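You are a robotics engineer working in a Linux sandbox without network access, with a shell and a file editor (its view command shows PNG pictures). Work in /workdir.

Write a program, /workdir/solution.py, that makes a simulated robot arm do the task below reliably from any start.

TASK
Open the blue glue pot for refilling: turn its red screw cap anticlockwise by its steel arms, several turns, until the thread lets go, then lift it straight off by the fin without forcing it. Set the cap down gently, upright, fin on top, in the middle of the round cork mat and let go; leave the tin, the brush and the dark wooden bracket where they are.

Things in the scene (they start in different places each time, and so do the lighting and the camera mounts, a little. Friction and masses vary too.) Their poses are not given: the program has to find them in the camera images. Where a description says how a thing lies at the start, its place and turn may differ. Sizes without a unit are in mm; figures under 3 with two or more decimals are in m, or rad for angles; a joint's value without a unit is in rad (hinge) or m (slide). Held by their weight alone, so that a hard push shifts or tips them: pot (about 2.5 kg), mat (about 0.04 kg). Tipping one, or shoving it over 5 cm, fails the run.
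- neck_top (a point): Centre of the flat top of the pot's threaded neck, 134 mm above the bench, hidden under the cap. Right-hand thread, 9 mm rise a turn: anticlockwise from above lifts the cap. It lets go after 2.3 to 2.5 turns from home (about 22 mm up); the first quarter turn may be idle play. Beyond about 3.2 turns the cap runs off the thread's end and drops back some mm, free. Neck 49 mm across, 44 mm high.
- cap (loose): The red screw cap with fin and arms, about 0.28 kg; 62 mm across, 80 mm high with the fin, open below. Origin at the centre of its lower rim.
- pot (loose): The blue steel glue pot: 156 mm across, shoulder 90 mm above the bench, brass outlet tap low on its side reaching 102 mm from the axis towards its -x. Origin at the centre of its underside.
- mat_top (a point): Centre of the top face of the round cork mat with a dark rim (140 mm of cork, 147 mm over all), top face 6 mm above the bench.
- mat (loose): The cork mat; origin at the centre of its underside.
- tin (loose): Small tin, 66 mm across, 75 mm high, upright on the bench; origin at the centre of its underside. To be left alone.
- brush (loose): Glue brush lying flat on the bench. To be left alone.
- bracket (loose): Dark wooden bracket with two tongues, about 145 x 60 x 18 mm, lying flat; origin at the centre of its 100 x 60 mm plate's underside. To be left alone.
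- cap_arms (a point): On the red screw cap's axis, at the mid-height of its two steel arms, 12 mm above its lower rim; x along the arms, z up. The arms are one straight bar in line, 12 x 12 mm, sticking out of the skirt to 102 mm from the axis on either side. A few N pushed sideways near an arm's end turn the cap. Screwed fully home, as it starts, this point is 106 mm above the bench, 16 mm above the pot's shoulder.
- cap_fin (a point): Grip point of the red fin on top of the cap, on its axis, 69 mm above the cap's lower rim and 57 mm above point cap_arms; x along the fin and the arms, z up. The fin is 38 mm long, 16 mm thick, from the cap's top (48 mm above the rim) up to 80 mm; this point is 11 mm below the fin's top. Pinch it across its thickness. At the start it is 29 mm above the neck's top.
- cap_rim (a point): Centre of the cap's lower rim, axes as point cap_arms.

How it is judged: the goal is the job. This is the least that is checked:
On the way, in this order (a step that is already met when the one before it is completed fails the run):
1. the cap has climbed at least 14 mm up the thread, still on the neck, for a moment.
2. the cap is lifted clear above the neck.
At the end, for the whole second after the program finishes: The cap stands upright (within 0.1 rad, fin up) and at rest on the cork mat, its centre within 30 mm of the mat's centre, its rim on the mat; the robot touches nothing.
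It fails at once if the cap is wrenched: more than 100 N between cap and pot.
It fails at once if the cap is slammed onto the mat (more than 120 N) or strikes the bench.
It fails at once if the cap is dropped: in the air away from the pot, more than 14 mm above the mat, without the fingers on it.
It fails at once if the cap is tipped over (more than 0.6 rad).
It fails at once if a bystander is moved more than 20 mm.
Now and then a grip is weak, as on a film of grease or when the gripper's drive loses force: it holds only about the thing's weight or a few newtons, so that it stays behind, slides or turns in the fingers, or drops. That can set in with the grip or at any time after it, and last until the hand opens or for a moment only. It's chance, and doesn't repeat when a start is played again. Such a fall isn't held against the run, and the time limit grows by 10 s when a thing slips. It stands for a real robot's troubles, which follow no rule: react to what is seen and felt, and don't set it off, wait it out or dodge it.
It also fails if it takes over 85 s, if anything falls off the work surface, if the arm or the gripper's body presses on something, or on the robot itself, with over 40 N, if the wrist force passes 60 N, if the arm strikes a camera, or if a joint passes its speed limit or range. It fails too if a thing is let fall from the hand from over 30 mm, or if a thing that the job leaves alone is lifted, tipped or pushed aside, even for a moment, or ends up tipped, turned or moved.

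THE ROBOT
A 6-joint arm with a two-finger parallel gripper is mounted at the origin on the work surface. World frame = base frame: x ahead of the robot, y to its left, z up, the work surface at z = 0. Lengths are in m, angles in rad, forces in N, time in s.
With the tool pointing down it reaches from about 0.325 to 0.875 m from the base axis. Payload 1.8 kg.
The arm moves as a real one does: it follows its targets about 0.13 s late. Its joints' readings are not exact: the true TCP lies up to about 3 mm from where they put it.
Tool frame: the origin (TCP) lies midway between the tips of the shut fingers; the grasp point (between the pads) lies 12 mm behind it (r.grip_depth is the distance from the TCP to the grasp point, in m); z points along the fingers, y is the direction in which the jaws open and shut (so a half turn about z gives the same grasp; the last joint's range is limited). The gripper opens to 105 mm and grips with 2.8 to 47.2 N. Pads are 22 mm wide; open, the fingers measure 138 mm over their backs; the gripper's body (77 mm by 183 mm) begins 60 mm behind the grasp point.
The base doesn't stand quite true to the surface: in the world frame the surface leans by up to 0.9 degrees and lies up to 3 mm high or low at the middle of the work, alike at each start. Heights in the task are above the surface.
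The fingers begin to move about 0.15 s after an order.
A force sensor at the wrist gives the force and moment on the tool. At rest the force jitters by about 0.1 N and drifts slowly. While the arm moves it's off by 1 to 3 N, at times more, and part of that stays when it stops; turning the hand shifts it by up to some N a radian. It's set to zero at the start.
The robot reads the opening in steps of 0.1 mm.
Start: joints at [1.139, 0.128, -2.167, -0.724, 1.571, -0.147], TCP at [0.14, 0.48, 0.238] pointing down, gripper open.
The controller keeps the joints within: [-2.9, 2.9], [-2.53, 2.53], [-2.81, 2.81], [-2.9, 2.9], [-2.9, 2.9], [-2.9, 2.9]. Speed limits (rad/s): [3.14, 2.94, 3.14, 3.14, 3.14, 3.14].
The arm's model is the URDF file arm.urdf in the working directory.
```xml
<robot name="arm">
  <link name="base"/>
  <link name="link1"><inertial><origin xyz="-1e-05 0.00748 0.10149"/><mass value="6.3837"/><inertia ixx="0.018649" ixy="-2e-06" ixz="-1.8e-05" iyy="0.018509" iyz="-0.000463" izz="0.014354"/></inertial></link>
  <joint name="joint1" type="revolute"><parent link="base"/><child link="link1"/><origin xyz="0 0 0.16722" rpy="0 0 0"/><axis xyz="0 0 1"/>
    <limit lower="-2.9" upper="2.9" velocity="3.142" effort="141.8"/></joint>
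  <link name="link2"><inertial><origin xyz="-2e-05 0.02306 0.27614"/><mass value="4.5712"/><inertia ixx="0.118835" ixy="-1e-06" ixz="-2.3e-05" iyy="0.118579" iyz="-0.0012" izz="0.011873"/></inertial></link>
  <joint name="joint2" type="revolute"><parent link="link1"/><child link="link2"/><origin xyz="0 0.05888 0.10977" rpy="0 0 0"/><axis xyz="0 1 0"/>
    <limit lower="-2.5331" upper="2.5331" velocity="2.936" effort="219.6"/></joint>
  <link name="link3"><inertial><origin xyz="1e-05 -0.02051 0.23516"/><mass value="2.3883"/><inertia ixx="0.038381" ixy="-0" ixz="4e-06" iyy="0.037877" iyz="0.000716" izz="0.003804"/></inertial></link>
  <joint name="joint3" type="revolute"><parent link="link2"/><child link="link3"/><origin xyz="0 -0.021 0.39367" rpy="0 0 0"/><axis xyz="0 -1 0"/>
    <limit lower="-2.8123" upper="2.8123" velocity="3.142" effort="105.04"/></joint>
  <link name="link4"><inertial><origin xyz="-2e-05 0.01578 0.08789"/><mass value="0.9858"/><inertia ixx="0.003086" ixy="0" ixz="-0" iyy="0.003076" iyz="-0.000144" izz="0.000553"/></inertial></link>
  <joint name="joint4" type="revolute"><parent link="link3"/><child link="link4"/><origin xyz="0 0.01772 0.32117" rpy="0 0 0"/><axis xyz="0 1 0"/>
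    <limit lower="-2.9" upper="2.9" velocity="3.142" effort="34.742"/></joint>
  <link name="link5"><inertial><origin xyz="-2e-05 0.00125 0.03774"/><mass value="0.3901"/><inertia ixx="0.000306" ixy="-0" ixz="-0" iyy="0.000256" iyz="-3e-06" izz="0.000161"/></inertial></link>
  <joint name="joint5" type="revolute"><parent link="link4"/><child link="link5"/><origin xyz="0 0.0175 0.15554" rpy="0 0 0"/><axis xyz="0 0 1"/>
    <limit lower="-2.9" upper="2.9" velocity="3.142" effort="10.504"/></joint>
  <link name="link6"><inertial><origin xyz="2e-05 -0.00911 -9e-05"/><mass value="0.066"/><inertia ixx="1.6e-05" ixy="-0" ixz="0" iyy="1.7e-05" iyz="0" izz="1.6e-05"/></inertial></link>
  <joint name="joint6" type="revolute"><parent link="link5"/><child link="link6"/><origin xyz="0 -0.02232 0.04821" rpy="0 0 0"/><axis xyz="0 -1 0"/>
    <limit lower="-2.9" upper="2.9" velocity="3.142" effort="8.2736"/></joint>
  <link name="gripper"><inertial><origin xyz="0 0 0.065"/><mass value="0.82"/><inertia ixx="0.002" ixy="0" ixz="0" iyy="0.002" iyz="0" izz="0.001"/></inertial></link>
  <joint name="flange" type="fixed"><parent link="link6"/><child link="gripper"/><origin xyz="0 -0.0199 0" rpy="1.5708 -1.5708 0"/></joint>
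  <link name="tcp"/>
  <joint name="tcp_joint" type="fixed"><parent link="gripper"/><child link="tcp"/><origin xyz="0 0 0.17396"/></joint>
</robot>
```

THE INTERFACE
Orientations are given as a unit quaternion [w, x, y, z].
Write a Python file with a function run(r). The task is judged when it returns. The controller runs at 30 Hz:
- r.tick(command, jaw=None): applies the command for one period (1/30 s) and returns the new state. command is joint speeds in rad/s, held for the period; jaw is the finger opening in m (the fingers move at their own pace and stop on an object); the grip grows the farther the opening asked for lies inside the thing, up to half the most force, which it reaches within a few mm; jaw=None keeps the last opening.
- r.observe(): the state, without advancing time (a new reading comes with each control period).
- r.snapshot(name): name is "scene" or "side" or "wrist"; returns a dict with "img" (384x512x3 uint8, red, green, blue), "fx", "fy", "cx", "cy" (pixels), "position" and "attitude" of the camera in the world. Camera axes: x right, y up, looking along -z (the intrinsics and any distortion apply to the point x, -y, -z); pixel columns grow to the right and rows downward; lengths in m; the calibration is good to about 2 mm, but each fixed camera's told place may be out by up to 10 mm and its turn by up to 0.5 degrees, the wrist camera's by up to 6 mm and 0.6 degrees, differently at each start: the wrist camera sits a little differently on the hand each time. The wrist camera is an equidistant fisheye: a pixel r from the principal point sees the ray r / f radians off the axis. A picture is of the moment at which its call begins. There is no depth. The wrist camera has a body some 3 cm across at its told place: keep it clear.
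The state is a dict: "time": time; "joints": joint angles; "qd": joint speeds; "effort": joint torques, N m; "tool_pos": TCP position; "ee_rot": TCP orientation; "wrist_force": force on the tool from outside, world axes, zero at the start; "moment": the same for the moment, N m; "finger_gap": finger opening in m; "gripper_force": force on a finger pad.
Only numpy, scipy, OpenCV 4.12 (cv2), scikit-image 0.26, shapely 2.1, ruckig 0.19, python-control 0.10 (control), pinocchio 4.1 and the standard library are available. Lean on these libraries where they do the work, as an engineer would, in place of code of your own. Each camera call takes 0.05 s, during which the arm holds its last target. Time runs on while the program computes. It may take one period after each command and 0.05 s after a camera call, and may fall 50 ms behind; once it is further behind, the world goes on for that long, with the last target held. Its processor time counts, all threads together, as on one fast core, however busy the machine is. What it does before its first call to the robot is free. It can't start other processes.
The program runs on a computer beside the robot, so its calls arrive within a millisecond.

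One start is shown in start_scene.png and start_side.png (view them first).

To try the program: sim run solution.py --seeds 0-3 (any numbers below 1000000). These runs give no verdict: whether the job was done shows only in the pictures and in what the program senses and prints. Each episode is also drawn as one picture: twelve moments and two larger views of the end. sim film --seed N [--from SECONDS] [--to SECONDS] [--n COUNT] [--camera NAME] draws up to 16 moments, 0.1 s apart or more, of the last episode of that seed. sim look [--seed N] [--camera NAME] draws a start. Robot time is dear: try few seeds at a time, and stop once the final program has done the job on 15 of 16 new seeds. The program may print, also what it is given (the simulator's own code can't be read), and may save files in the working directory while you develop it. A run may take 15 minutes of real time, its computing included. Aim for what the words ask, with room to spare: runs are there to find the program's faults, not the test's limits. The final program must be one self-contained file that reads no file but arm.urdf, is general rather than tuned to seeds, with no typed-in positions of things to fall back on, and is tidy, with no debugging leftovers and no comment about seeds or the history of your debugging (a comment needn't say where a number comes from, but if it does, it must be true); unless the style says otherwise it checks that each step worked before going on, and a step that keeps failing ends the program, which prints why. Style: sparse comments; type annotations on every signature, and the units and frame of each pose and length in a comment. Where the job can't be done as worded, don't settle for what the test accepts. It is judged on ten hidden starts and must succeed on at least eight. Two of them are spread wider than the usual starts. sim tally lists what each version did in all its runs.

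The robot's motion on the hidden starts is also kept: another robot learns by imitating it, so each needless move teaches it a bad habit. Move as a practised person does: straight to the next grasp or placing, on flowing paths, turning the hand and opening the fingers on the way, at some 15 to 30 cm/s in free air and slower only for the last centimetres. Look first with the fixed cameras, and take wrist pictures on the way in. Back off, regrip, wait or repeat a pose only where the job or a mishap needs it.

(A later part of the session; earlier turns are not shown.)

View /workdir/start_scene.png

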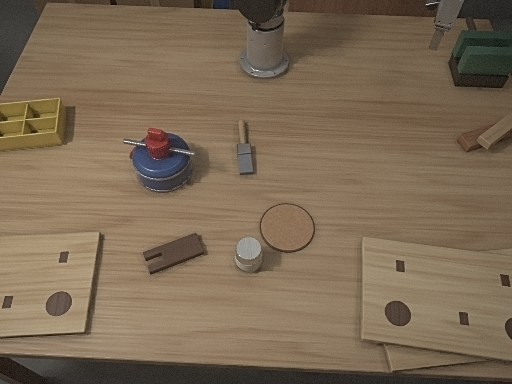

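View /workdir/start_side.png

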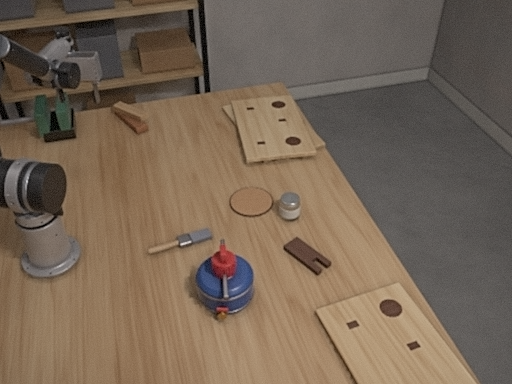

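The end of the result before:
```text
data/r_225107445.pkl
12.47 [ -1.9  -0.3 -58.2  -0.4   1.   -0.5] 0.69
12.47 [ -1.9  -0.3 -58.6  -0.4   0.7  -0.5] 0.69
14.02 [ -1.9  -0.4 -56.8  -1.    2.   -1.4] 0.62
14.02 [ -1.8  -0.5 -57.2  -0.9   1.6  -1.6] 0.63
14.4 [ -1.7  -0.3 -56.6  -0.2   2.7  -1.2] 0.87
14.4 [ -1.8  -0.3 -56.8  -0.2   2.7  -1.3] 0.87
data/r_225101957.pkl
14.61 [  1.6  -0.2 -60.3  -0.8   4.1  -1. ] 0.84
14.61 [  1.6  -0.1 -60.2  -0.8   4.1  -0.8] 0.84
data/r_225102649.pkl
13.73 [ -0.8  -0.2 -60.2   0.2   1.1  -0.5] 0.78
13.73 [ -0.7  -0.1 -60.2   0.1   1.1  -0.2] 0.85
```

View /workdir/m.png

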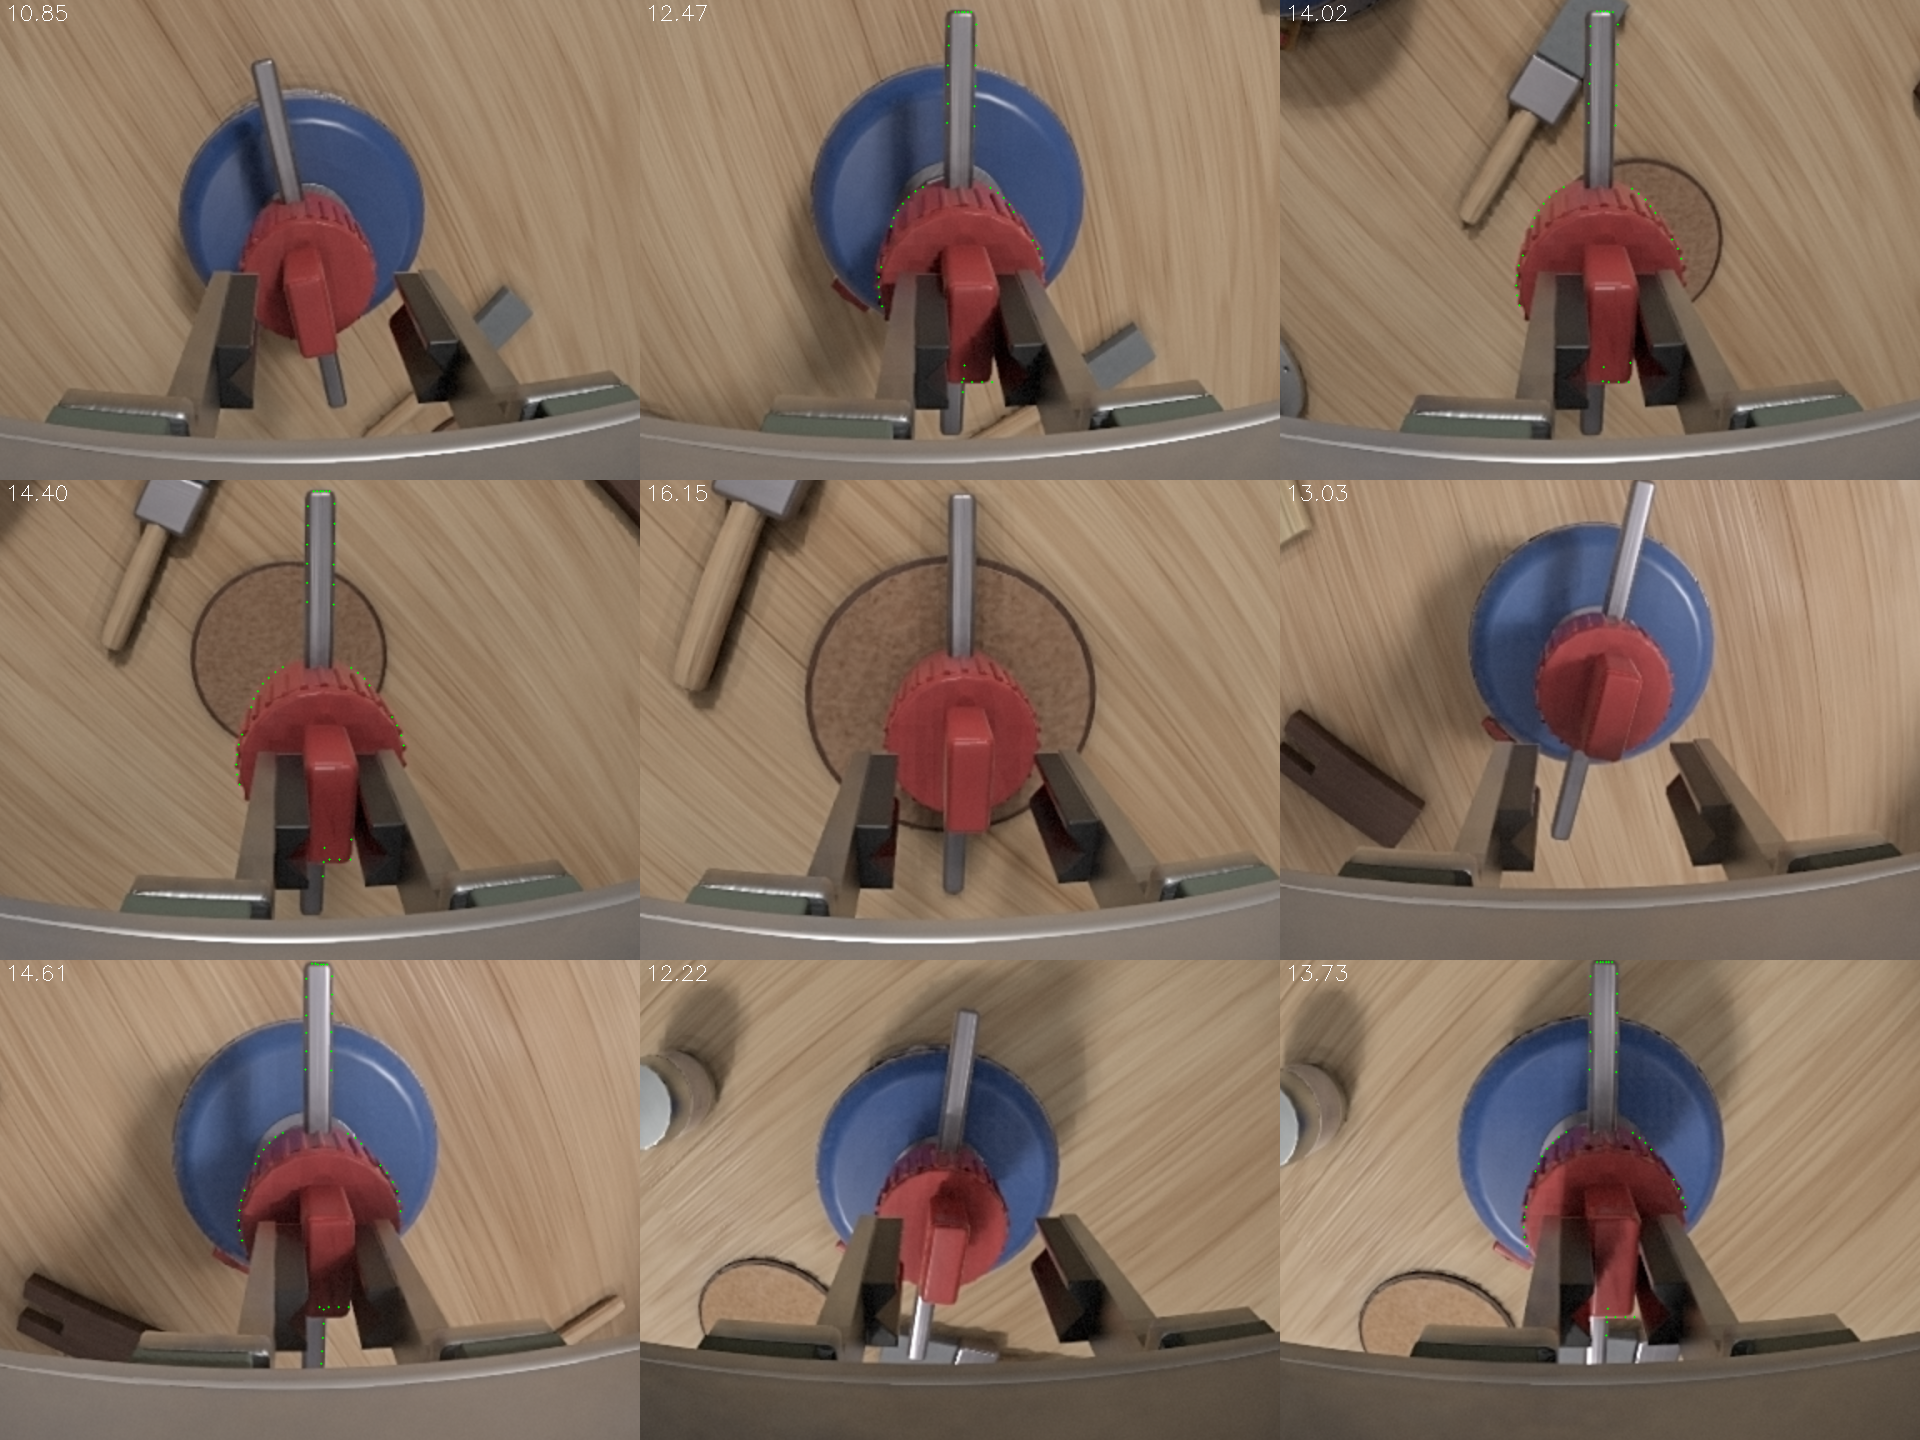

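```bash
cd /workdir; cat solution.py; sim tally
```

```text
"""Unscrews the glue pot's cap by its arms and sets it down on the cork mat.

Lengths are in m, angles in rad, forces in N and times in s. Positions are in the world frame
unless a comment names another. A cap or hand pose is [x, y, z, heading, pitch, roll]: the rim's centre
or the TCP, and turns about z, y and x in that order, which are zero when it stands upright facing x.
"""
from __future__ import annotations

from dataclasses import dataclass
from typing import Any, Callable

import cv2
import numpy as np
import pinocchio as pin
import ruckig
import shapely
from scipy.interpolate import CubicSpline
from scipy.optimize import least_squares, lsq_linear
from scipy.signal import fftconvolve
from scipy.spatial.transform import Rotation

Array = np.ndarray
DT = 1 / 30  # s
TURN = 2 * np.pi  # rad
UP = np.array([0.0, 0.0, 1.0])
DOWNWARD = np.diag([1.0, -1.0, -1.0])  # the tool's axes in those of a hand pose

# Cap, m in its own frame: origin at the rim's centre, x along the arms, z up.
CAP_TOP = 0.048
FIN_HALF, FIN_THICK, FIN_TOP, FIN_GRIP = 0.019, 0.016, 0.080, 0.069
ARM_REACH, ARM_HALF, ARM_HEIGHT = 0.102, 0.006, 0.012
PITCH = 0.009  # m of rise a turn
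# Heights, m above the bench.
RIM_HOME, SHOULDER, NECK_TOP, MAT_TOP = 0.094, 0.090, 0.134, 0.006
MAT_RIM = 0.072  # m, radius of the middle of the mat's dark rim
# The cap's outline as pictures show it, m in its own frame; sized so that heights agree with touch.
SEEN_RIM, SEEN_LID, SEEN_REACH, SEEN_ARM = 0.0300, 0.0307, 0.0999, 0.0051
# Finger pads, m in the tool frame: half width, and z of their tip and root.
PAD_HALF, PAD_TIP, PAD_ROOT = 0.0103, -0.0025, -0.0464

CELL = 0.003  # m
# Points of the bench that are searched, m, world.
BENCH = np.stack(np.meshgrid(np.arange(0.15, 0.95, CELL), np.arange(-0.6, 0.6, CELL), [0.0],
                             indexing="ij"), -1)[:, :, 0]
HEADINGS = np.linspace(0, np.pi, 36, endpoint=False)  # rad, candidates for the arms on the mat

# The manner of working.
TURNS = 2.6  # past the thread's letting go, and short of where the loose cap starts to sag askew
ORBIT = 0.080  # m from the cap's axis to the pushing fingertips
LEAD = 0.27  # rad by which a pushed arm runs ahead of the fingers' middle
RUN_UP = 0.25  # rad that the fingers travel before they meet the arm
LEAN = 0.35  # rad of outward lean, which keeps the gripper's long side above the fin
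HOVER = FIN_TOP + 0.018  # m from the cap's rim up to fingertips that pass over it
JAW_OPEN = 0.046  # m
SPEED, ACCEL = 0.27, 0.8  # m/s and m/s^2 in free air
NEAREST = 0.38  # m from the base axis, for paths in free air
FORCE_LIMIT = 22.0  # N
TRIES = 4


class Failure(Exception):
    """A step that could not be completed."""


class Blocked(Failure):
    """The hand met more force than the step should take."""


class Slipped(Failure):
    """The cap is no longer held as it was gripped."""


def heading(angle: Array | float) -> Array:
    """Level unit vectors at the given angles (rad) from x."""
    return np.stack([np.cos(angle), np.sin(angle), np.zeros_like(angle)], -1)


def wrap(angle: Array | float, period: float = TURN) -> Array | float:
    return (angle + period / 2) % period - period / 2


def rotation(quat: Array) -> Array:
    return Rotation.from_quat(quat, scalar_first=True).as_matrix()


def attitude(pose: Array) -> Array:
    return pin.rpy.rpyToMatrix(pose[5], pose[4], pose[3])


def frame(pose: Array) -> pin.SE3:
    return pin.SE3(attitude(pose), pose[:3])


def pose_of(place: pin.SE3, near: float) -> Array:
    """A frame as a pose whose heading is the one nearest to near (rad)."""
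    roll, pitch, yaw = pin.rpy.matrixToRpy(place.rotation)
    return np.r_[place.translation, near + wrap(yaw - near), pitch, roll]


def upright(position: Array, angle: float) -> Array:
    return np.r_[position, angle, 0.0, 0.0]


def turned_to(cap: Array, near: float) -> Array:
    """The same pose of the two-fold symmetric cap, written with the heading nearest to near (rad)."""
    halves = round((near - cap[3]) / np.pi)
    return np.r_[cap[:3], cap[3] + halves * np.pi, cap[4:] * (-1.0) ** halves]


def tilt(pose: Array) -> float:
    return np.arccos(attitude(pose)[2, 2])


def bearing(offset: Array) -> float:
    return np.arctan2(offset[1], offset[0])


def on_cap(cap: Array, points: Array) -> Array:
    """Points from the cap's frame into the world, m."""
    return points @ attitude(cap).T + cap[:3]


# ---------------------------------------------------------------- seeing

class View:
    """One picture with its camera pose (m, world) and the colour channels used."""

    def __init__(self, shot: dict[str, Any], state: dict[str, Any] | None = None) -> None:
        self.state = state  # the robot's, for a wrist picture
        self.fisheye = state is not None
        self.focal = np.array([shot["fx"], shot["fy"]])  # px
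        self.centre = np.array([shot["cx"], shot["cy"]])  # px
        self.pos, self.rot = np.array(shot["position"]), rotation(shot["attitude"])
        rgb = shot["img"].astype(np.float32)
        r, g, b = cv2.split(cv2.GaussianBlur(rgb, (0, 0), 0.8))
        self.red = (r - np.maximum(g, b) - np.abs(g - b)) / (r + 20)
        self.red_green = r - g
        self.blue = (b - r) / (r + b + 20)
        self.tint = np.abs(self.blue)
        self.grey = cv2.cvtColor(rgb, cv2.COLOR_RGB2GRAY)
        self.light = np.log(self.grey + 10)

    def project(self, points: Array, mount: Array | None = None) -> Array:
        """Pixels of world points; mount is a trial [shift m, turn rad] in the camera's frame."""
        pos, rot = (self.pos, self.rot) if mount is None else self.remounted(mount)
        ray = (points - pos) @ (rot * [1, -1, -1])
        if not self.fisheye:
            return self.centre + self.focal * ray[..., :2] / ray[..., 2:]
        off_axis = np.hypot(ray[..., :1], ray[..., 1:2]) + 1e-9
        return self.centre + self.focal * ray[..., :2] * np.arctan2(off_axis, ray[..., 2:]) / off_axis

    def remounted(self, mount: Array) -> tuple[Array, Array]:
        return self.pos + self.rot @ mount[:3], self.rot @ pin.exp3(mount[3:])

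    def shows(self, points: Array) -> Array:
        """Which world points lie in the picture with no part of the gripper before them."""
        shown = np.all(np.abs(self.project(points) / self.light.shape[::-1] - 0.5) < 0.49, axis=1)
        if not self.fisheye:
            return shown
        rot, tcp, y = rotation(self.state["ee_rot"]), self.state["tool_pos"], self.state["finger_gap"] / 2
        # Opposite corners of boxes that cover the fingers and the body, m, tool frame.
        boxes = np.array([[[-0.013, s * (y - 0.001), -0.11], [0.013, s * (y + 0.018), 0.001]] for s in (-1, 1)]
                         + [[[-0.039, -0.092, -0.16], [0.039, 0.092, -0.112]]])
        eye, rays = (self.pos - tcp) @ rot, (points - self.pos) @ rot
        cuts = (boxes - eye) / (rays[:, None, None] + 1e-12)
        enter, leave = cuts.min(2).max(2), cuts.max(2).min(2)
        return shown & ~np.any((enter < leave) & (enter < 1) & (leave > 0), axis=1)

    def at(self, channel: Array, points: Array) -> Array:
        """The channel's values at a 2-D array of world points."""
        return sample(channel, self.project(points))


def sample(channel: Array, pixels: Array) -> Array:
    return cv2.remap(channel, pixels.astype(np.float32), None, cv2.INTER_LINEAR,
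                     borderMode=cv2.BORDER_REPLICATE)


def patch(half: float) -> Array:
    """A level square grid of offsets, m, reaching about half to each side."""
    steps = np.arange(-round(half / CELL), round(half / CELL) + 1) * CELL
    return np.stack(np.meshgrid(steps, steps, [0.0], indexing="ij"), -1)[:, :, 0]


def ring_mean(plan: Array, inner: float, outer: float) -> Array:
    """Mean of a map of the bench over a ring (radii in m) around each cell."""
    n = int(outer / CELL) + 1
    distance = np.hypot(*np.mgrid[-n:n + 1, -n:n + 1]) * CELL
    ring = ((distance >= inner) & (distance <= outer)).astype(np.float32)
    return fftconvolve(plan.astype(np.float32), ring / ring.sum(), "same")


def spread(plan: Array, margin: float) -> Array:
    """Each cell's maximum within margin (m)."""
    n = 2 * round(margin / CELL) + 1
    return cv2.dilate(plan, cv2.getStructuringElement(cv2.MORPH_ELLIPSE, (n, n)))


def peak(plan: Array) -> tuple[int, ...]:
    return np.unravel_index(plan.argmax(), plan.shape)


@dataclass
class Edges:
    """Model points with outward directions (m, the model's frame) and the image cue for them."""

    points: Array
    along: Array
    outward: Array
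    channel: Array
    rise: float  # the least change per px, going outward, that counts as an edge; 0 for a dark line

    def where(self, keep: Array) -> Edges:
        return Edges(self.points[keep], self.along[keep], self.outward[keep], self.channel, self.rise)


def match(edges: Edges, pixels: Callable[[Array], Array], reach: float) -> tuple[Array, Array, Array]:
    """Model points that have an edge within reach (px), with its pixel and unit normal."""
    here = pixels(edges.points)
    if not len(here):
        return edges.points, here, here
    normal = (pixels(edges.points + 1e-4 * edges.along) - here)[:, ::-1] * [1, -1]
    normal *= np.sign(np.sum(normal * (pixels(edges.points + 1e-4 * edges.outward) - here), 1))[:, None]
    normal /= np.linalg.norm(normal, axis=1, keepdims=True) + 1e-12
    steps = np.arange(-reach, reach + 0.1, 0.25)
    line = here[:, None] + steps[:, None] * normal[:, None]

    def shifted(px: float) -> Array:
        return sample(edges.channel, line + px * normal[:, None])

    if edges.rise:
        strength = (shifted(1.0) - shifted(-1.0)) / (2 * edges.rise)
    else:
        strength = (np.minimum(shifted(3.5), shifted(-3.5)) - (shifted(0.5) + shifted(-0.5)) / 2) / 0.12
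    best = strength.argmax(1)
    found = (strength.max(1) > 1) & (np.abs(steps[best]) < reach)
    return edges.points[found], (here + steps[best, None] * normal)[found], normal[found]


def fit(model: Callable[[Array], list[Edges]], pixels: Callable[[Array, Array], Array],
        guess: Array, doubt: Array, reaches: tuple[float, ...]) -> tuple[Array, float]:
    """Parameters that lay a model on the picture's edges, and the share of it that then agrees."""
    scaled, agreement = np.zeros(len(guess)), 0.0
    for reach in reaches:
        now = guess + scaled * doubt
        parts = model(now)
        matches = [match(part, lambda p: pixels(now, p), reach) for part in parts]
        points, seen, normal = (np.concatenate(m) for m in zip(*matches))

        def misfit(x: Array) -> Array:
            return np.r_[np.sum((pixels(guess + x * doubt, points) - seen) * normal, 1), x]

        result = least_squares(misfit, scaled, loss="cauchy", f_scale=reach / 4, max_nfev=10, xtol=1e-3)
        scaled = result.x
        agreement = np.sum(np.abs(result.fun[:len(points)]) < 1.5) / max(sum(len(p.points) for p in parts), 30)
    return guess + scaled * doubt, agreement


def segments(ends: list[tuple[list[float], list[float], list[float]]], n: int) -> list[Array]:
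    """Points, directions and outward directions along straight (start, end, outward) edges."""
    start, end, outward = np.array(ends, float).transpose(1, 0, 2)
    points = np.linspace(start, end, n, axis=1).reshape(-1, 3)
    along = (end - start) / np.linalg.norm(end - start, axis=1, keepdims=True)
    return [points, np.repeat(along, n, 0), np.repeat(outward, n, 0)]


def find_mount(view: View) -> tuple[Array, float]:
    """The wrist camera's mounting error, from the dark pads of the open fingers."""
    ends, x, state = [], PAD_HALF, view.state
    for s in (-1, 1):
        y = s * state["finger_gap"] / 2
        ends += [([x, y + s * 0.001, PAD_TIP], [x, y + s * 0.007, PAD_TIP], [0, 0, 1]),
                 ([-x, y + s * 0.001, PAD_ROOT], [-x, y + s * 0.006, PAD_ROOT], [-1, 0, 0]),
                 ([-x, y, PAD_TIP - 0.003], [-x, y, PAD_TIP - 0.020], [0, -s, 0]),
                 ([-x, y, PAD_ROOT + 0.020], [-x, y, PAD_ROOT + 0.003], [0, -s, 0])]
    pads = Edges(*segments(ends, 8), view.grey, 4.0)

    def pixels(mount: Array, points: Array) -> Array:
        return view.project(points @ rotation(state["ee_rot"]).T + state["tool_pos"], mount)

    def contrast(mount: Array) -> float:
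        outside, inside = (pixels(mount, pads.points + s * 0.003 * pads.outward) for s in (1, -1))
        light = sample(view.light, np.stack([outside, inside]))
        return np.clip(light[0] - light[1], 0, 0.6).sum()

    shifts = np.arange(-4, 5) * 0.002
    guess = max((np.array([u, v, 0, 0, 0, 0]) for u in shifts for v in shifts), key=contrast)
    return fit(lambda _: [pads], pixels, guess, np.r_[[0.003] * 3, [0.005] * 3], (7, 4, 2.5))


def cap_edges(view: View, cap: Array) -> list[Edges]:
    """The outline of the red body and of the steel arms as this camera sees them."""
    out = heading(np.linspace(0, TURN, 48, endpoint=False))
    x, y = FIN_HALF, FIN_THICK / 2
    fin, fin_along, _ = segments(
        [([-x, s * y, FIN_TOP], [x, s * y, FIN_TOP], [0, s, 0]) for s in (-1, 1)]
        + [([s * x, -y, FIN_TOP], [s * x, y, FIN_TOP], [s, 0, 0]) for s in (-1, 1)], 6)
    skirt = np.r_[out * SEEN_RIM, out * SEEN_LID + CAP_TOP * UP]
    points, along = np.r_[skirt, fin], np.r_[np.cross(UP, out), np.cross(UP, out), fin_along]
    hulls = [shapely.multipoints(view.project(on_cap(cap, solid))).convex_hull
             for solid in (skirt, np.r_[fin, fin + (CAP_TOP - FIN_TOP) * UP])]
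    pixels = shapely.points(view.project(on_cap(cap, points)))
    keep = shapely.distance(shapely.union(*hulls).boundary, pixels) < 0.2
    keep &= (points[:, 2] > 0) | (np.abs(points[:, 1]) > 2 * ARM_HALF)
    red = Edges(points, along, points - CAP_TOP / 2 * UP, view.red_green, -3.0).where(keep)

    eye = (view.pos - cap[:3]) @ attitude(cap)  # m, cap frame
    ends = []
    for end in (-1, 1):
        for s in (-1, 1):
            z = ARM_HEIGHT - SEEN_ARM * np.sign(s * eye[1])
            ends.append(([end * 0.055, s * SEEN_ARM, z], [end * 0.095, s * SEEN_ARM, z], [0, s, 0]))
        z = ARM_HEIGHT - SEEN_ARM * np.sign(end * eye[0] - ARM_REACH)
        ends.append(([end * SEEN_REACH, -0.003, z], [end * SEEN_REACH, 0.003, z], [end, 0, 0]))
    steel = Edges(*segments(ends, 6), view.tint, 0.012)
    return [part.where(view.shows(on_cap(cap, part.points))) for part in (red, steel)]


def arm_heading(view: View, rim: Array) -> float:
    """The heading (rad, to a half turn) that looks most like a colourless bar on a coloured ground."""
    angles, radii = np.linspace(0, np.pi, 90, endpoint=False), np.linspace(0.04, 0.098, 16)
    line = rim + ARM_HEIGHT * UP + heading(angles)[:, None] * np.r_[-radii, radii][:, None]
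    aside = 0.015 * heading(angles + np.pi / 2)[:, None]
    left, middle, right = (view.at(view.tint, line + s * aside) for s in (-1, 0, 1))
    return angles[np.clip(np.minimum(left, right) - middle, -0.05, 0.1).mean(1).argmax()]


def fit_cap(view: View, guess: Array, height_doubt: float, tilt_doubt: float) -> tuple[Array, float]:
< truncated lines 329-432 >
...      self.strokes: list[Stroke] = []
        self.clock, self.owed = 0.0, 0.0  # s
        self.jaw: float | None = None  # m
        self.holding = False
        self.mount = np.zeros(6)  # m and rad, wrist camera's frame

    @property
    def tcp(self) -> Array:
        return np.array(self.state["tool_pos"])

    @property
    def hand(self) -> pin.SE3:
        return pin.SE3(rotation(self.state["ee_rot"]) @ DOWNWARD, self.tcp)

    @property
    def force(self) -> Array:
        return np.array(self.state["wrist_force"])

    @property
    def goal(self) -> Array:
        """The hand pose once every stroke is over."""
        return self.origin + sum(stroke.offset(1.0) for stroke in self.strokes)

    @property
    def end(self) -> float:
        return max([self.clock] + [stroke.end for stroke in self.strokes])

    def follow(self, offset: Callable[[float], Array], length: float, speed: float, accel: float,
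               start: float = 0.0) -> Stroke:
        """Adds a stroke of the given length (m), to begin now or at start (s)."""
        length = max(length, 1e-4)
        limits = ruckig.InputParameter(1)
        limits.current_position, limits.target_position = [0.0], [1.0]
        limits.max_velocity, limits.max_acceleration = [speed / length], [accel / length]
        limits.max_jerk = [10 * accel / length]
        timing = ruckig.Trajectory(1)
        ruckig.Ruckig(1).calculate(limits, timing)
        self.strokes.append(Stroke(max(start, self.clock), timing, offset))
        return self.strokes[-1]

    def move(self, goal: Array, speed: float = SPEED, start: float = 0.0) -> Stroke:
        """Adds a straight stroke that ends the motion at a hand pose, bowed if it would near the base."""
        here = self.goal
        step = goal - here
        line = np.linspace(here[:2], goal[:2], 21)
        reach = np.linalg.norm(line, axis=1)
        bow = np.r_[line[10] / reach[10] * (min(NEAREST, reach[0], reach[-1]) - reach.min()).clip(0), 0, 0, 0, 0]
        length = max(np.hypot(np.linalg.norm(step[:3]), 2.5 * np.linalg.norm(bow)), 0.16 * np.abs(step[3:]).max())
        return self.follow(lambda s: s * step + 4 * s * (1 - s) * bow, length, speed, ACCEL, start)

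    def move_to_height(self, z: float, speed: float = SPEED, start: float = 0.0) -> Stroke:
        """Adds a vertical stroke to a TCP height (m)."""
        return self.move(np.r_[self.goal[:2], z, self.goal[3:]], speed, start)

    def halt(self, relax: bool = False) -> None:
        """Drops every stroke; relax also takes the target back to where the hand really is."""
        self.origin = self.origin + sum(stroke.at(self.clock) for stroke in self.strokes)
        self.strokes = []
        if relax:
            self.origin[:3] = self.tcp

    def solve(self, pose: Array) -> Array:
        """Joint angles (rad) for a hand pose; at a joint's limit the attitude gives way first."""
        rot = attitude(pose) @ DOWNWARD
        weight, limit = np.r_[1, 1, 1, 0.05, 0.05, 0.05], self.model.upperPositionLimit - 0.05
        q = self.joints.copy()
        for _ in range(2):
            jacobian = pin.computeFrameJacobian(self.model, self.data, q, self.tool, pin.LOCAL_WORLD_ALIGNED)
            tool = pin.updateFramePlacement(self.model, self.data, self.tool)
            error = np.r_[pose[:3] - tool.translation, pin.log3(rot @ tool.rotation.T)]
            q += lsq_linear(weight[:, None] * jacobian, weight * error, (-limit - q, limit - q), "bvls").x
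        return q

    def step(self) -> None:
        self.clock, self.owed = self.clock + DT + self.owed, 0.0
        pose = self.origin + sum(stroke.at(self.clock) for stroke in self.strokes)
        speeds = (self.solve(pose) - self.joints) / DT
        speeds /= max(1.0, np.max(np.abs(speeds) / (0.8 * self.model.velocityLimit)))
        self.state = self.r.tick(speeds, self.jaw)
        self.joints += speeds * DT
        if self.holding and self.state["finger_gap"] < FIN_THICK / 2:
            self.holding = False
            self.halt()
            raise Slipped("the cap left the fingers")
        if np.linalg.norm(self.force) > FORCE_LIMIT and self.strokes:
            self.halt(relax=True)
            raise Blocked(f"the hand met {np.linalg.norm(self.force):.0f} N")

    def play(self, until: float, stop: Callable[[], bool] = lambda: False) -> bool:
        """Runs to a clock time (s); tells whether stop came true first."""
        while self.clock < until:
            self.step()
            if stop():
                return True
        return False

    def look(self) -> View:
        """A wrist picture; the ticks around it make up for its pause."""
        self.owed = 0.025
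        self.step()
        view = View(self.r.snapshot("wrist"), self.state)
        view.pos, view.rot = view.remounted(self.mount)
        self.owed = 0.025
        return view


# ---------------------------------------------------------------- the job

class Job:
    def __init__(self, r: Any) -> None:
        self.arm = Arm(r)
        views = self.fixed_views()
        self.arm.mount, agreement = find_mount(View(r.snapshot("wrist"), self.arm.state))
        if agreement < 0.6:
            print("the pads are unclear in the wrist picture; using the camera's told pose")
            self.arm.mount = np.zeros(6)
        self.cap = find_pot(views)  # cap pose
        self.home = self.cap[:3].copy()  # m, the rim's centre when screwed down
        self.mat, self.clutter = find_mat(views, self.cap)  # m, centre of the top face
        self.grip = pin.SE3(np.eye(3), (FIN_GRIP - r.grip_depth) * UP)  # the hand in the cap's frame, as meant
        self.hold = self.grip  # the same, as last seen

    def fixed_views(self) -> list[View]:
        return [View(self.arm.r.snapshot(name)) for name in ("scene", "side")]

    @property
    def bench(self) -> float:
        """Height of the bench at the pot, m."""
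        return self.home[2] - RIM_HOME

    @property
    def carried(self) -> Array:
        """The pose of the cap in the fingers."""
        return pose_of(self.arm.hand * self.hold.inverse(), self.arm.goal[3])

    def hand_for(self, cap: Array) -> Array:
        """The hand pose that holds the cap at a pose."""
        return pose_of(frame(cap) * self.hold, cap[3])

    def on_neck(self) -> bool:
        return np.linalg.norm(self.cap[:2] - self.home[:2]) < 0.012 and self.cap[2] < self.bench + NECK_TOP

    def on_mat(self) -> bool:
        off = self.cap[:3] - self.mat
        return np.linalg.norm(off[:2]) < 0.018 and abs(off[2]) < 0.008 and tilt(self.cap) < 0.09

    def see_cap(self, tilt_doubt: float) -> bool:
        """Updates the cap's pose from a wrist picture, if that shows it near where it was thought to be."""
        cap, agreement = fit_cap(self.arm.look(), self.cap, 0.01, tilt_doubt)
        if agreement > 0.55:
            self.cap = cap
        return agreement > 0.55

    def hand_heading(self, angle: float, place: Array) -> float:
        """The least turn that lines the hand up with a heading (rad) at a place (m), within the wrist's range."""
        now = self.arm.goal[3]
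        best = now + wrap(angle - now, np.pi)
        twist = best - bearing(place)
        return best - np.pi * np.sign(twist) * (abs(twist) > 2.3)

    def unscrew(self, turns: float, from_home: bool = False) -> None:
        """Pushes one arm round with the shut fingers, the hand facing away from the base throughout."""
        arm, facing = self.arm, bearing(self.cap)
        self.cap = turned_to(self.cap, bearing(arm.goal - self.cap) + LEAD + RUN_UP)

        def circle(swept: float) -> Array:
            angle = self.cap[3] - LEAD - RUN_UP + swept
            tip = self.cap[:3] + ORBIT * heading(angle) + (0.002 + 0.9 * PITCH * swept / TURN) * UP
            return np.r_[tip, facing, 0.0, -LEAN * np.sin(angle - facing)]

        arm.jaw = 0.0
        travel = arm.move(upright(np.r_[circle(0)[:2], self.cap[2] + HOVER], facing))
        arm.play(travel.end - 0.45)
        if from_home and not any(self.see_cap(0.001) for _ in range(TRIES)):
            raise Failure("the wrist camera does not show the cap")
        arm.move(np.r_[circle(0)[:2], arm.goal[2:]])
        descent = arm.move(circle(0), 0.2, 0.0 if from_home else travel.end - 0.2)
        if from_home:
            arm.play(descent.start + 0.35)
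            self.see_cap(0.001)
            arm.move(circle(0))
            self.home = self.cap[:3].copy()

        sweep, progress = RUN_UP + turns * TURN, np.linspace(0, 1, 100)
        path = CubicSpline(progress, np.array([circle(s * sweep) for s in progress]) - circle(0))
        orbit = arm.follow(path, sweep * ORBIT, 0.2, 0.25, arm.end - 0.2)
        arm.play(orbit.end - 0.15)
        rim = np.r_[self.home[:2], min(self.cap[2] + turns * PITCH, self.home[2] + TURNS * PITCH)]
        self.cap = upright(rim, self.cap[3] + turns * TURN)

    def reach_over_fin(self) -> bool:
        """Rises and swings over the fin, opening on the way; tells whether the cap is seen there."""
        arm = self.arm
        above = upright(self.cap[:3] + HOVER * UP, self.hand_heading(self.cap[3], self.cap))
        rise = arm.move(upright(np.r_[arm.goal[:2], above[2]], arm.goal[3]))
        swing = arm.move(above, start=rise.end - 0.42)
        arm.play(rise.end - 0.35)
        arm.jaw = JAW_OPEN
        arm.play(arm.end - 0.2)
        return any(self.see_cap(0.1) for _ in range(TRIES))

    def pinch(self) -> None:
        arm, self.hold = self.arm, self.grip
        self.cap = turned_to(self.cap, self.hand_heading(self.cap[3], self.cap))
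        grasp = self.hand_for(self.cap if tilt(self.cap) > 0.06 else upright(self.cap[:3], self.cap[3]))
        shaft = attitude(grasp)[:, 2]
        line_up = arm.move(grasp + np.r_[shaft * (arm.goal[2] - grasp[2]) / shaft[2], 0, 0, 0])
        arm.play(arm.move(grasp, 0.12, line_up.end - 0.35).end - 0.08)
        arm.jaw = 0.0
        arm.play(arm.clock + 1.0,
                 lambda: arm.state["finger_gap"] < FIN_THICK + 0.003 and arm.state["gripper_force"] > 10)
        arm.play(arm.clock + 0.05)
        if abs(arm.state["finger_gap"] - FIN_THICK) > 0.005:
            raise Slipped("the fingers did not close on the fin")
        arm.holding = True

    def see_hold(self) -> float:
        """Updates how the cap lies in the fingers; returns how far (m) it has slid down in them."""
        view = self.arm.look()
        cap, agreement = fit_cap(view, self.carried, 0.01, 0.05)
        if agreement > 0.5:
            self.hold = frame(cap).inverse() * self.arm.hand
        return self.hold.translation[2] - self.grip.translation[2]

    def lift(self) -> bool:
        """Lifts straight up until the rim is over the neck; False if the thread still holds."""
        arm, rest, start = self.arm, self.arm.force[2], self.carried
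        neck = self.bench + NECK_TOP  # m
        axis = self.home[:2] if self.on_neck() and tilt(start) > 0.05 else start[:2]
        arm.move(self.hand_for(upright(np.r_[axis, start[2] + 0.008], start[3])), 0.08)
        stroke = arm.move(self.hand_for(upright(np.r_[axis, neck + 0.025], start[3])),
                          0.06 if self.on_neck() else SPEED, arm.end - 0.1)

        def caught() -> bool:
            return rest - arm.force[2] > 9

        for height in (start[2] + 0.010, neck + 0.007):
            arm.play(stroke.end + 0.3, lambda: caught() or self.carried[2] > height)
            if caught():
                arm.halt(relax=True)
                return False
            if height < neck and self.see_hold() > 0.006:
                raise Slipped("the cap stayed behind in the fingers")
        return True

    def place(self) -> None:
        """Carries the cap to the mat, its arms turned clear of the neighbours, and lowers it until it stands."""
        arm = self.arm
        options = np.array([self.hand_heading(a, self.mat) for a in np.r_[arm.goal[3], HEADINGS]])
        clutter = np.interp(options, HEADINGS, self.clutter, period=np.pi)
        facing = options[np.argmin(clutter + np.abs(options - arm.goal[3]))]
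        self.mat[2] = self.bench + MAT_TOP

        def over_mat() -> Array:
            pose = self.hand_for(upright(self.mat, facing))
            return np.r_[pose[:2], arm.goal[2], pose[3:]]

        arm.play(arm.move(over_mat()).end - 0.45)
        mat, agreement = fit_mat(arm.look(), self.mat, 0.004)
        if agreement > 0.35:
            self.mat = mat
        arm.move(over_mat())
        descent = arm.move(self.hand_for(upright(self.mat + 0.012 * UP, facing)), 0.22)
        arm.play(descent.start + 0.3)
        self.see_hold()
        arm.move(self.hand_for(upright(self.mat + 0.012 * UP, facing)))
        self.lower(0.027)

    def lower(self, depth: float) -> None:
        """Creeps on down, by at most depth (m), until something takes the cap's weight."""
        arm, forces = self.arm, []
        creep = arm.move_to_height(arm.goal[2] - depth, 0.025, arm.end - 0.15)
        arm.play(creep.start)

        def landed() -> bool:
            forces.append(arm.force[2])
            return len(forces) > 3 and forces[-1] - np.median(forces) > 3.5

        arm.play(creep.end, landed)
        arm.halt(relax=True)

    def let_go(self) -> None:
        arm = self.arm
        if arm.holding:
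            self.cap = self.carried
        arm.holding, arm.jaw = False, JAW_OPEN
        arm.play(arm.clock + 1.0, lambda: arm.state["finger_gap"] > FIN_THICK + 0.008)

    def do(self) -> None:
        self.unscrew(TURNS, from_home=True)
        if not self.reach_over_fin():
            raise Failure("the cap is not seen")
        self.pinch()
        if not self.lift():
            raise Failure("thread holds")
        self.place()
        self.let_go()
        self.reach_over_fin()
        self.arm.play(self.arm.end)
        print(self.on_mat(), (self.cap[:3] - self.mat) * 1e3, tilt(self.cap))


def run(r: Any) -> None:
    cv2.setNumThreads(0)
    try:
        Job(r).do()
    except Failure as failure:
        print(f"gave up: {failure}")
version 1, dev/cap.py: 8 runs, on seeds 0-7; peak wrist force 0 N, highest fall 0 mm, largest shift of a thing to be left alone 0 mm
version 2, dev/cap2.py: 6 runs, on seeds 8-13; peak wrist force 3 N, highest fall 0 mm, largest shift of a thing to be left alone 0 mm
version 3, dev/probe.py: 2 runs, on seeds 8-9; peak wrist force 13 N, highest fall 0 mm, largest shift of a thing to be left alone 0 mm
version 4, dev/logged.py: 2 runs, on seeds 0-1; peak wrist force 2 N, highest fall 0 mm, largest shift of a thing to be left alone 0 mm
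version 5, dev/study.py: 3 runs, on seeds 0,2,5; peak wrist force 2 N, highest fall 0 mm, largest shift of a thing to be left alone 0 mm
version 6, dev/logged.py: 4 runs, on seeds 2-5; peak wrist force 30 N, highest fall 0 mm, largest shift of a thing to be left alone 0 mm
The program as it stands hasn't run.
```

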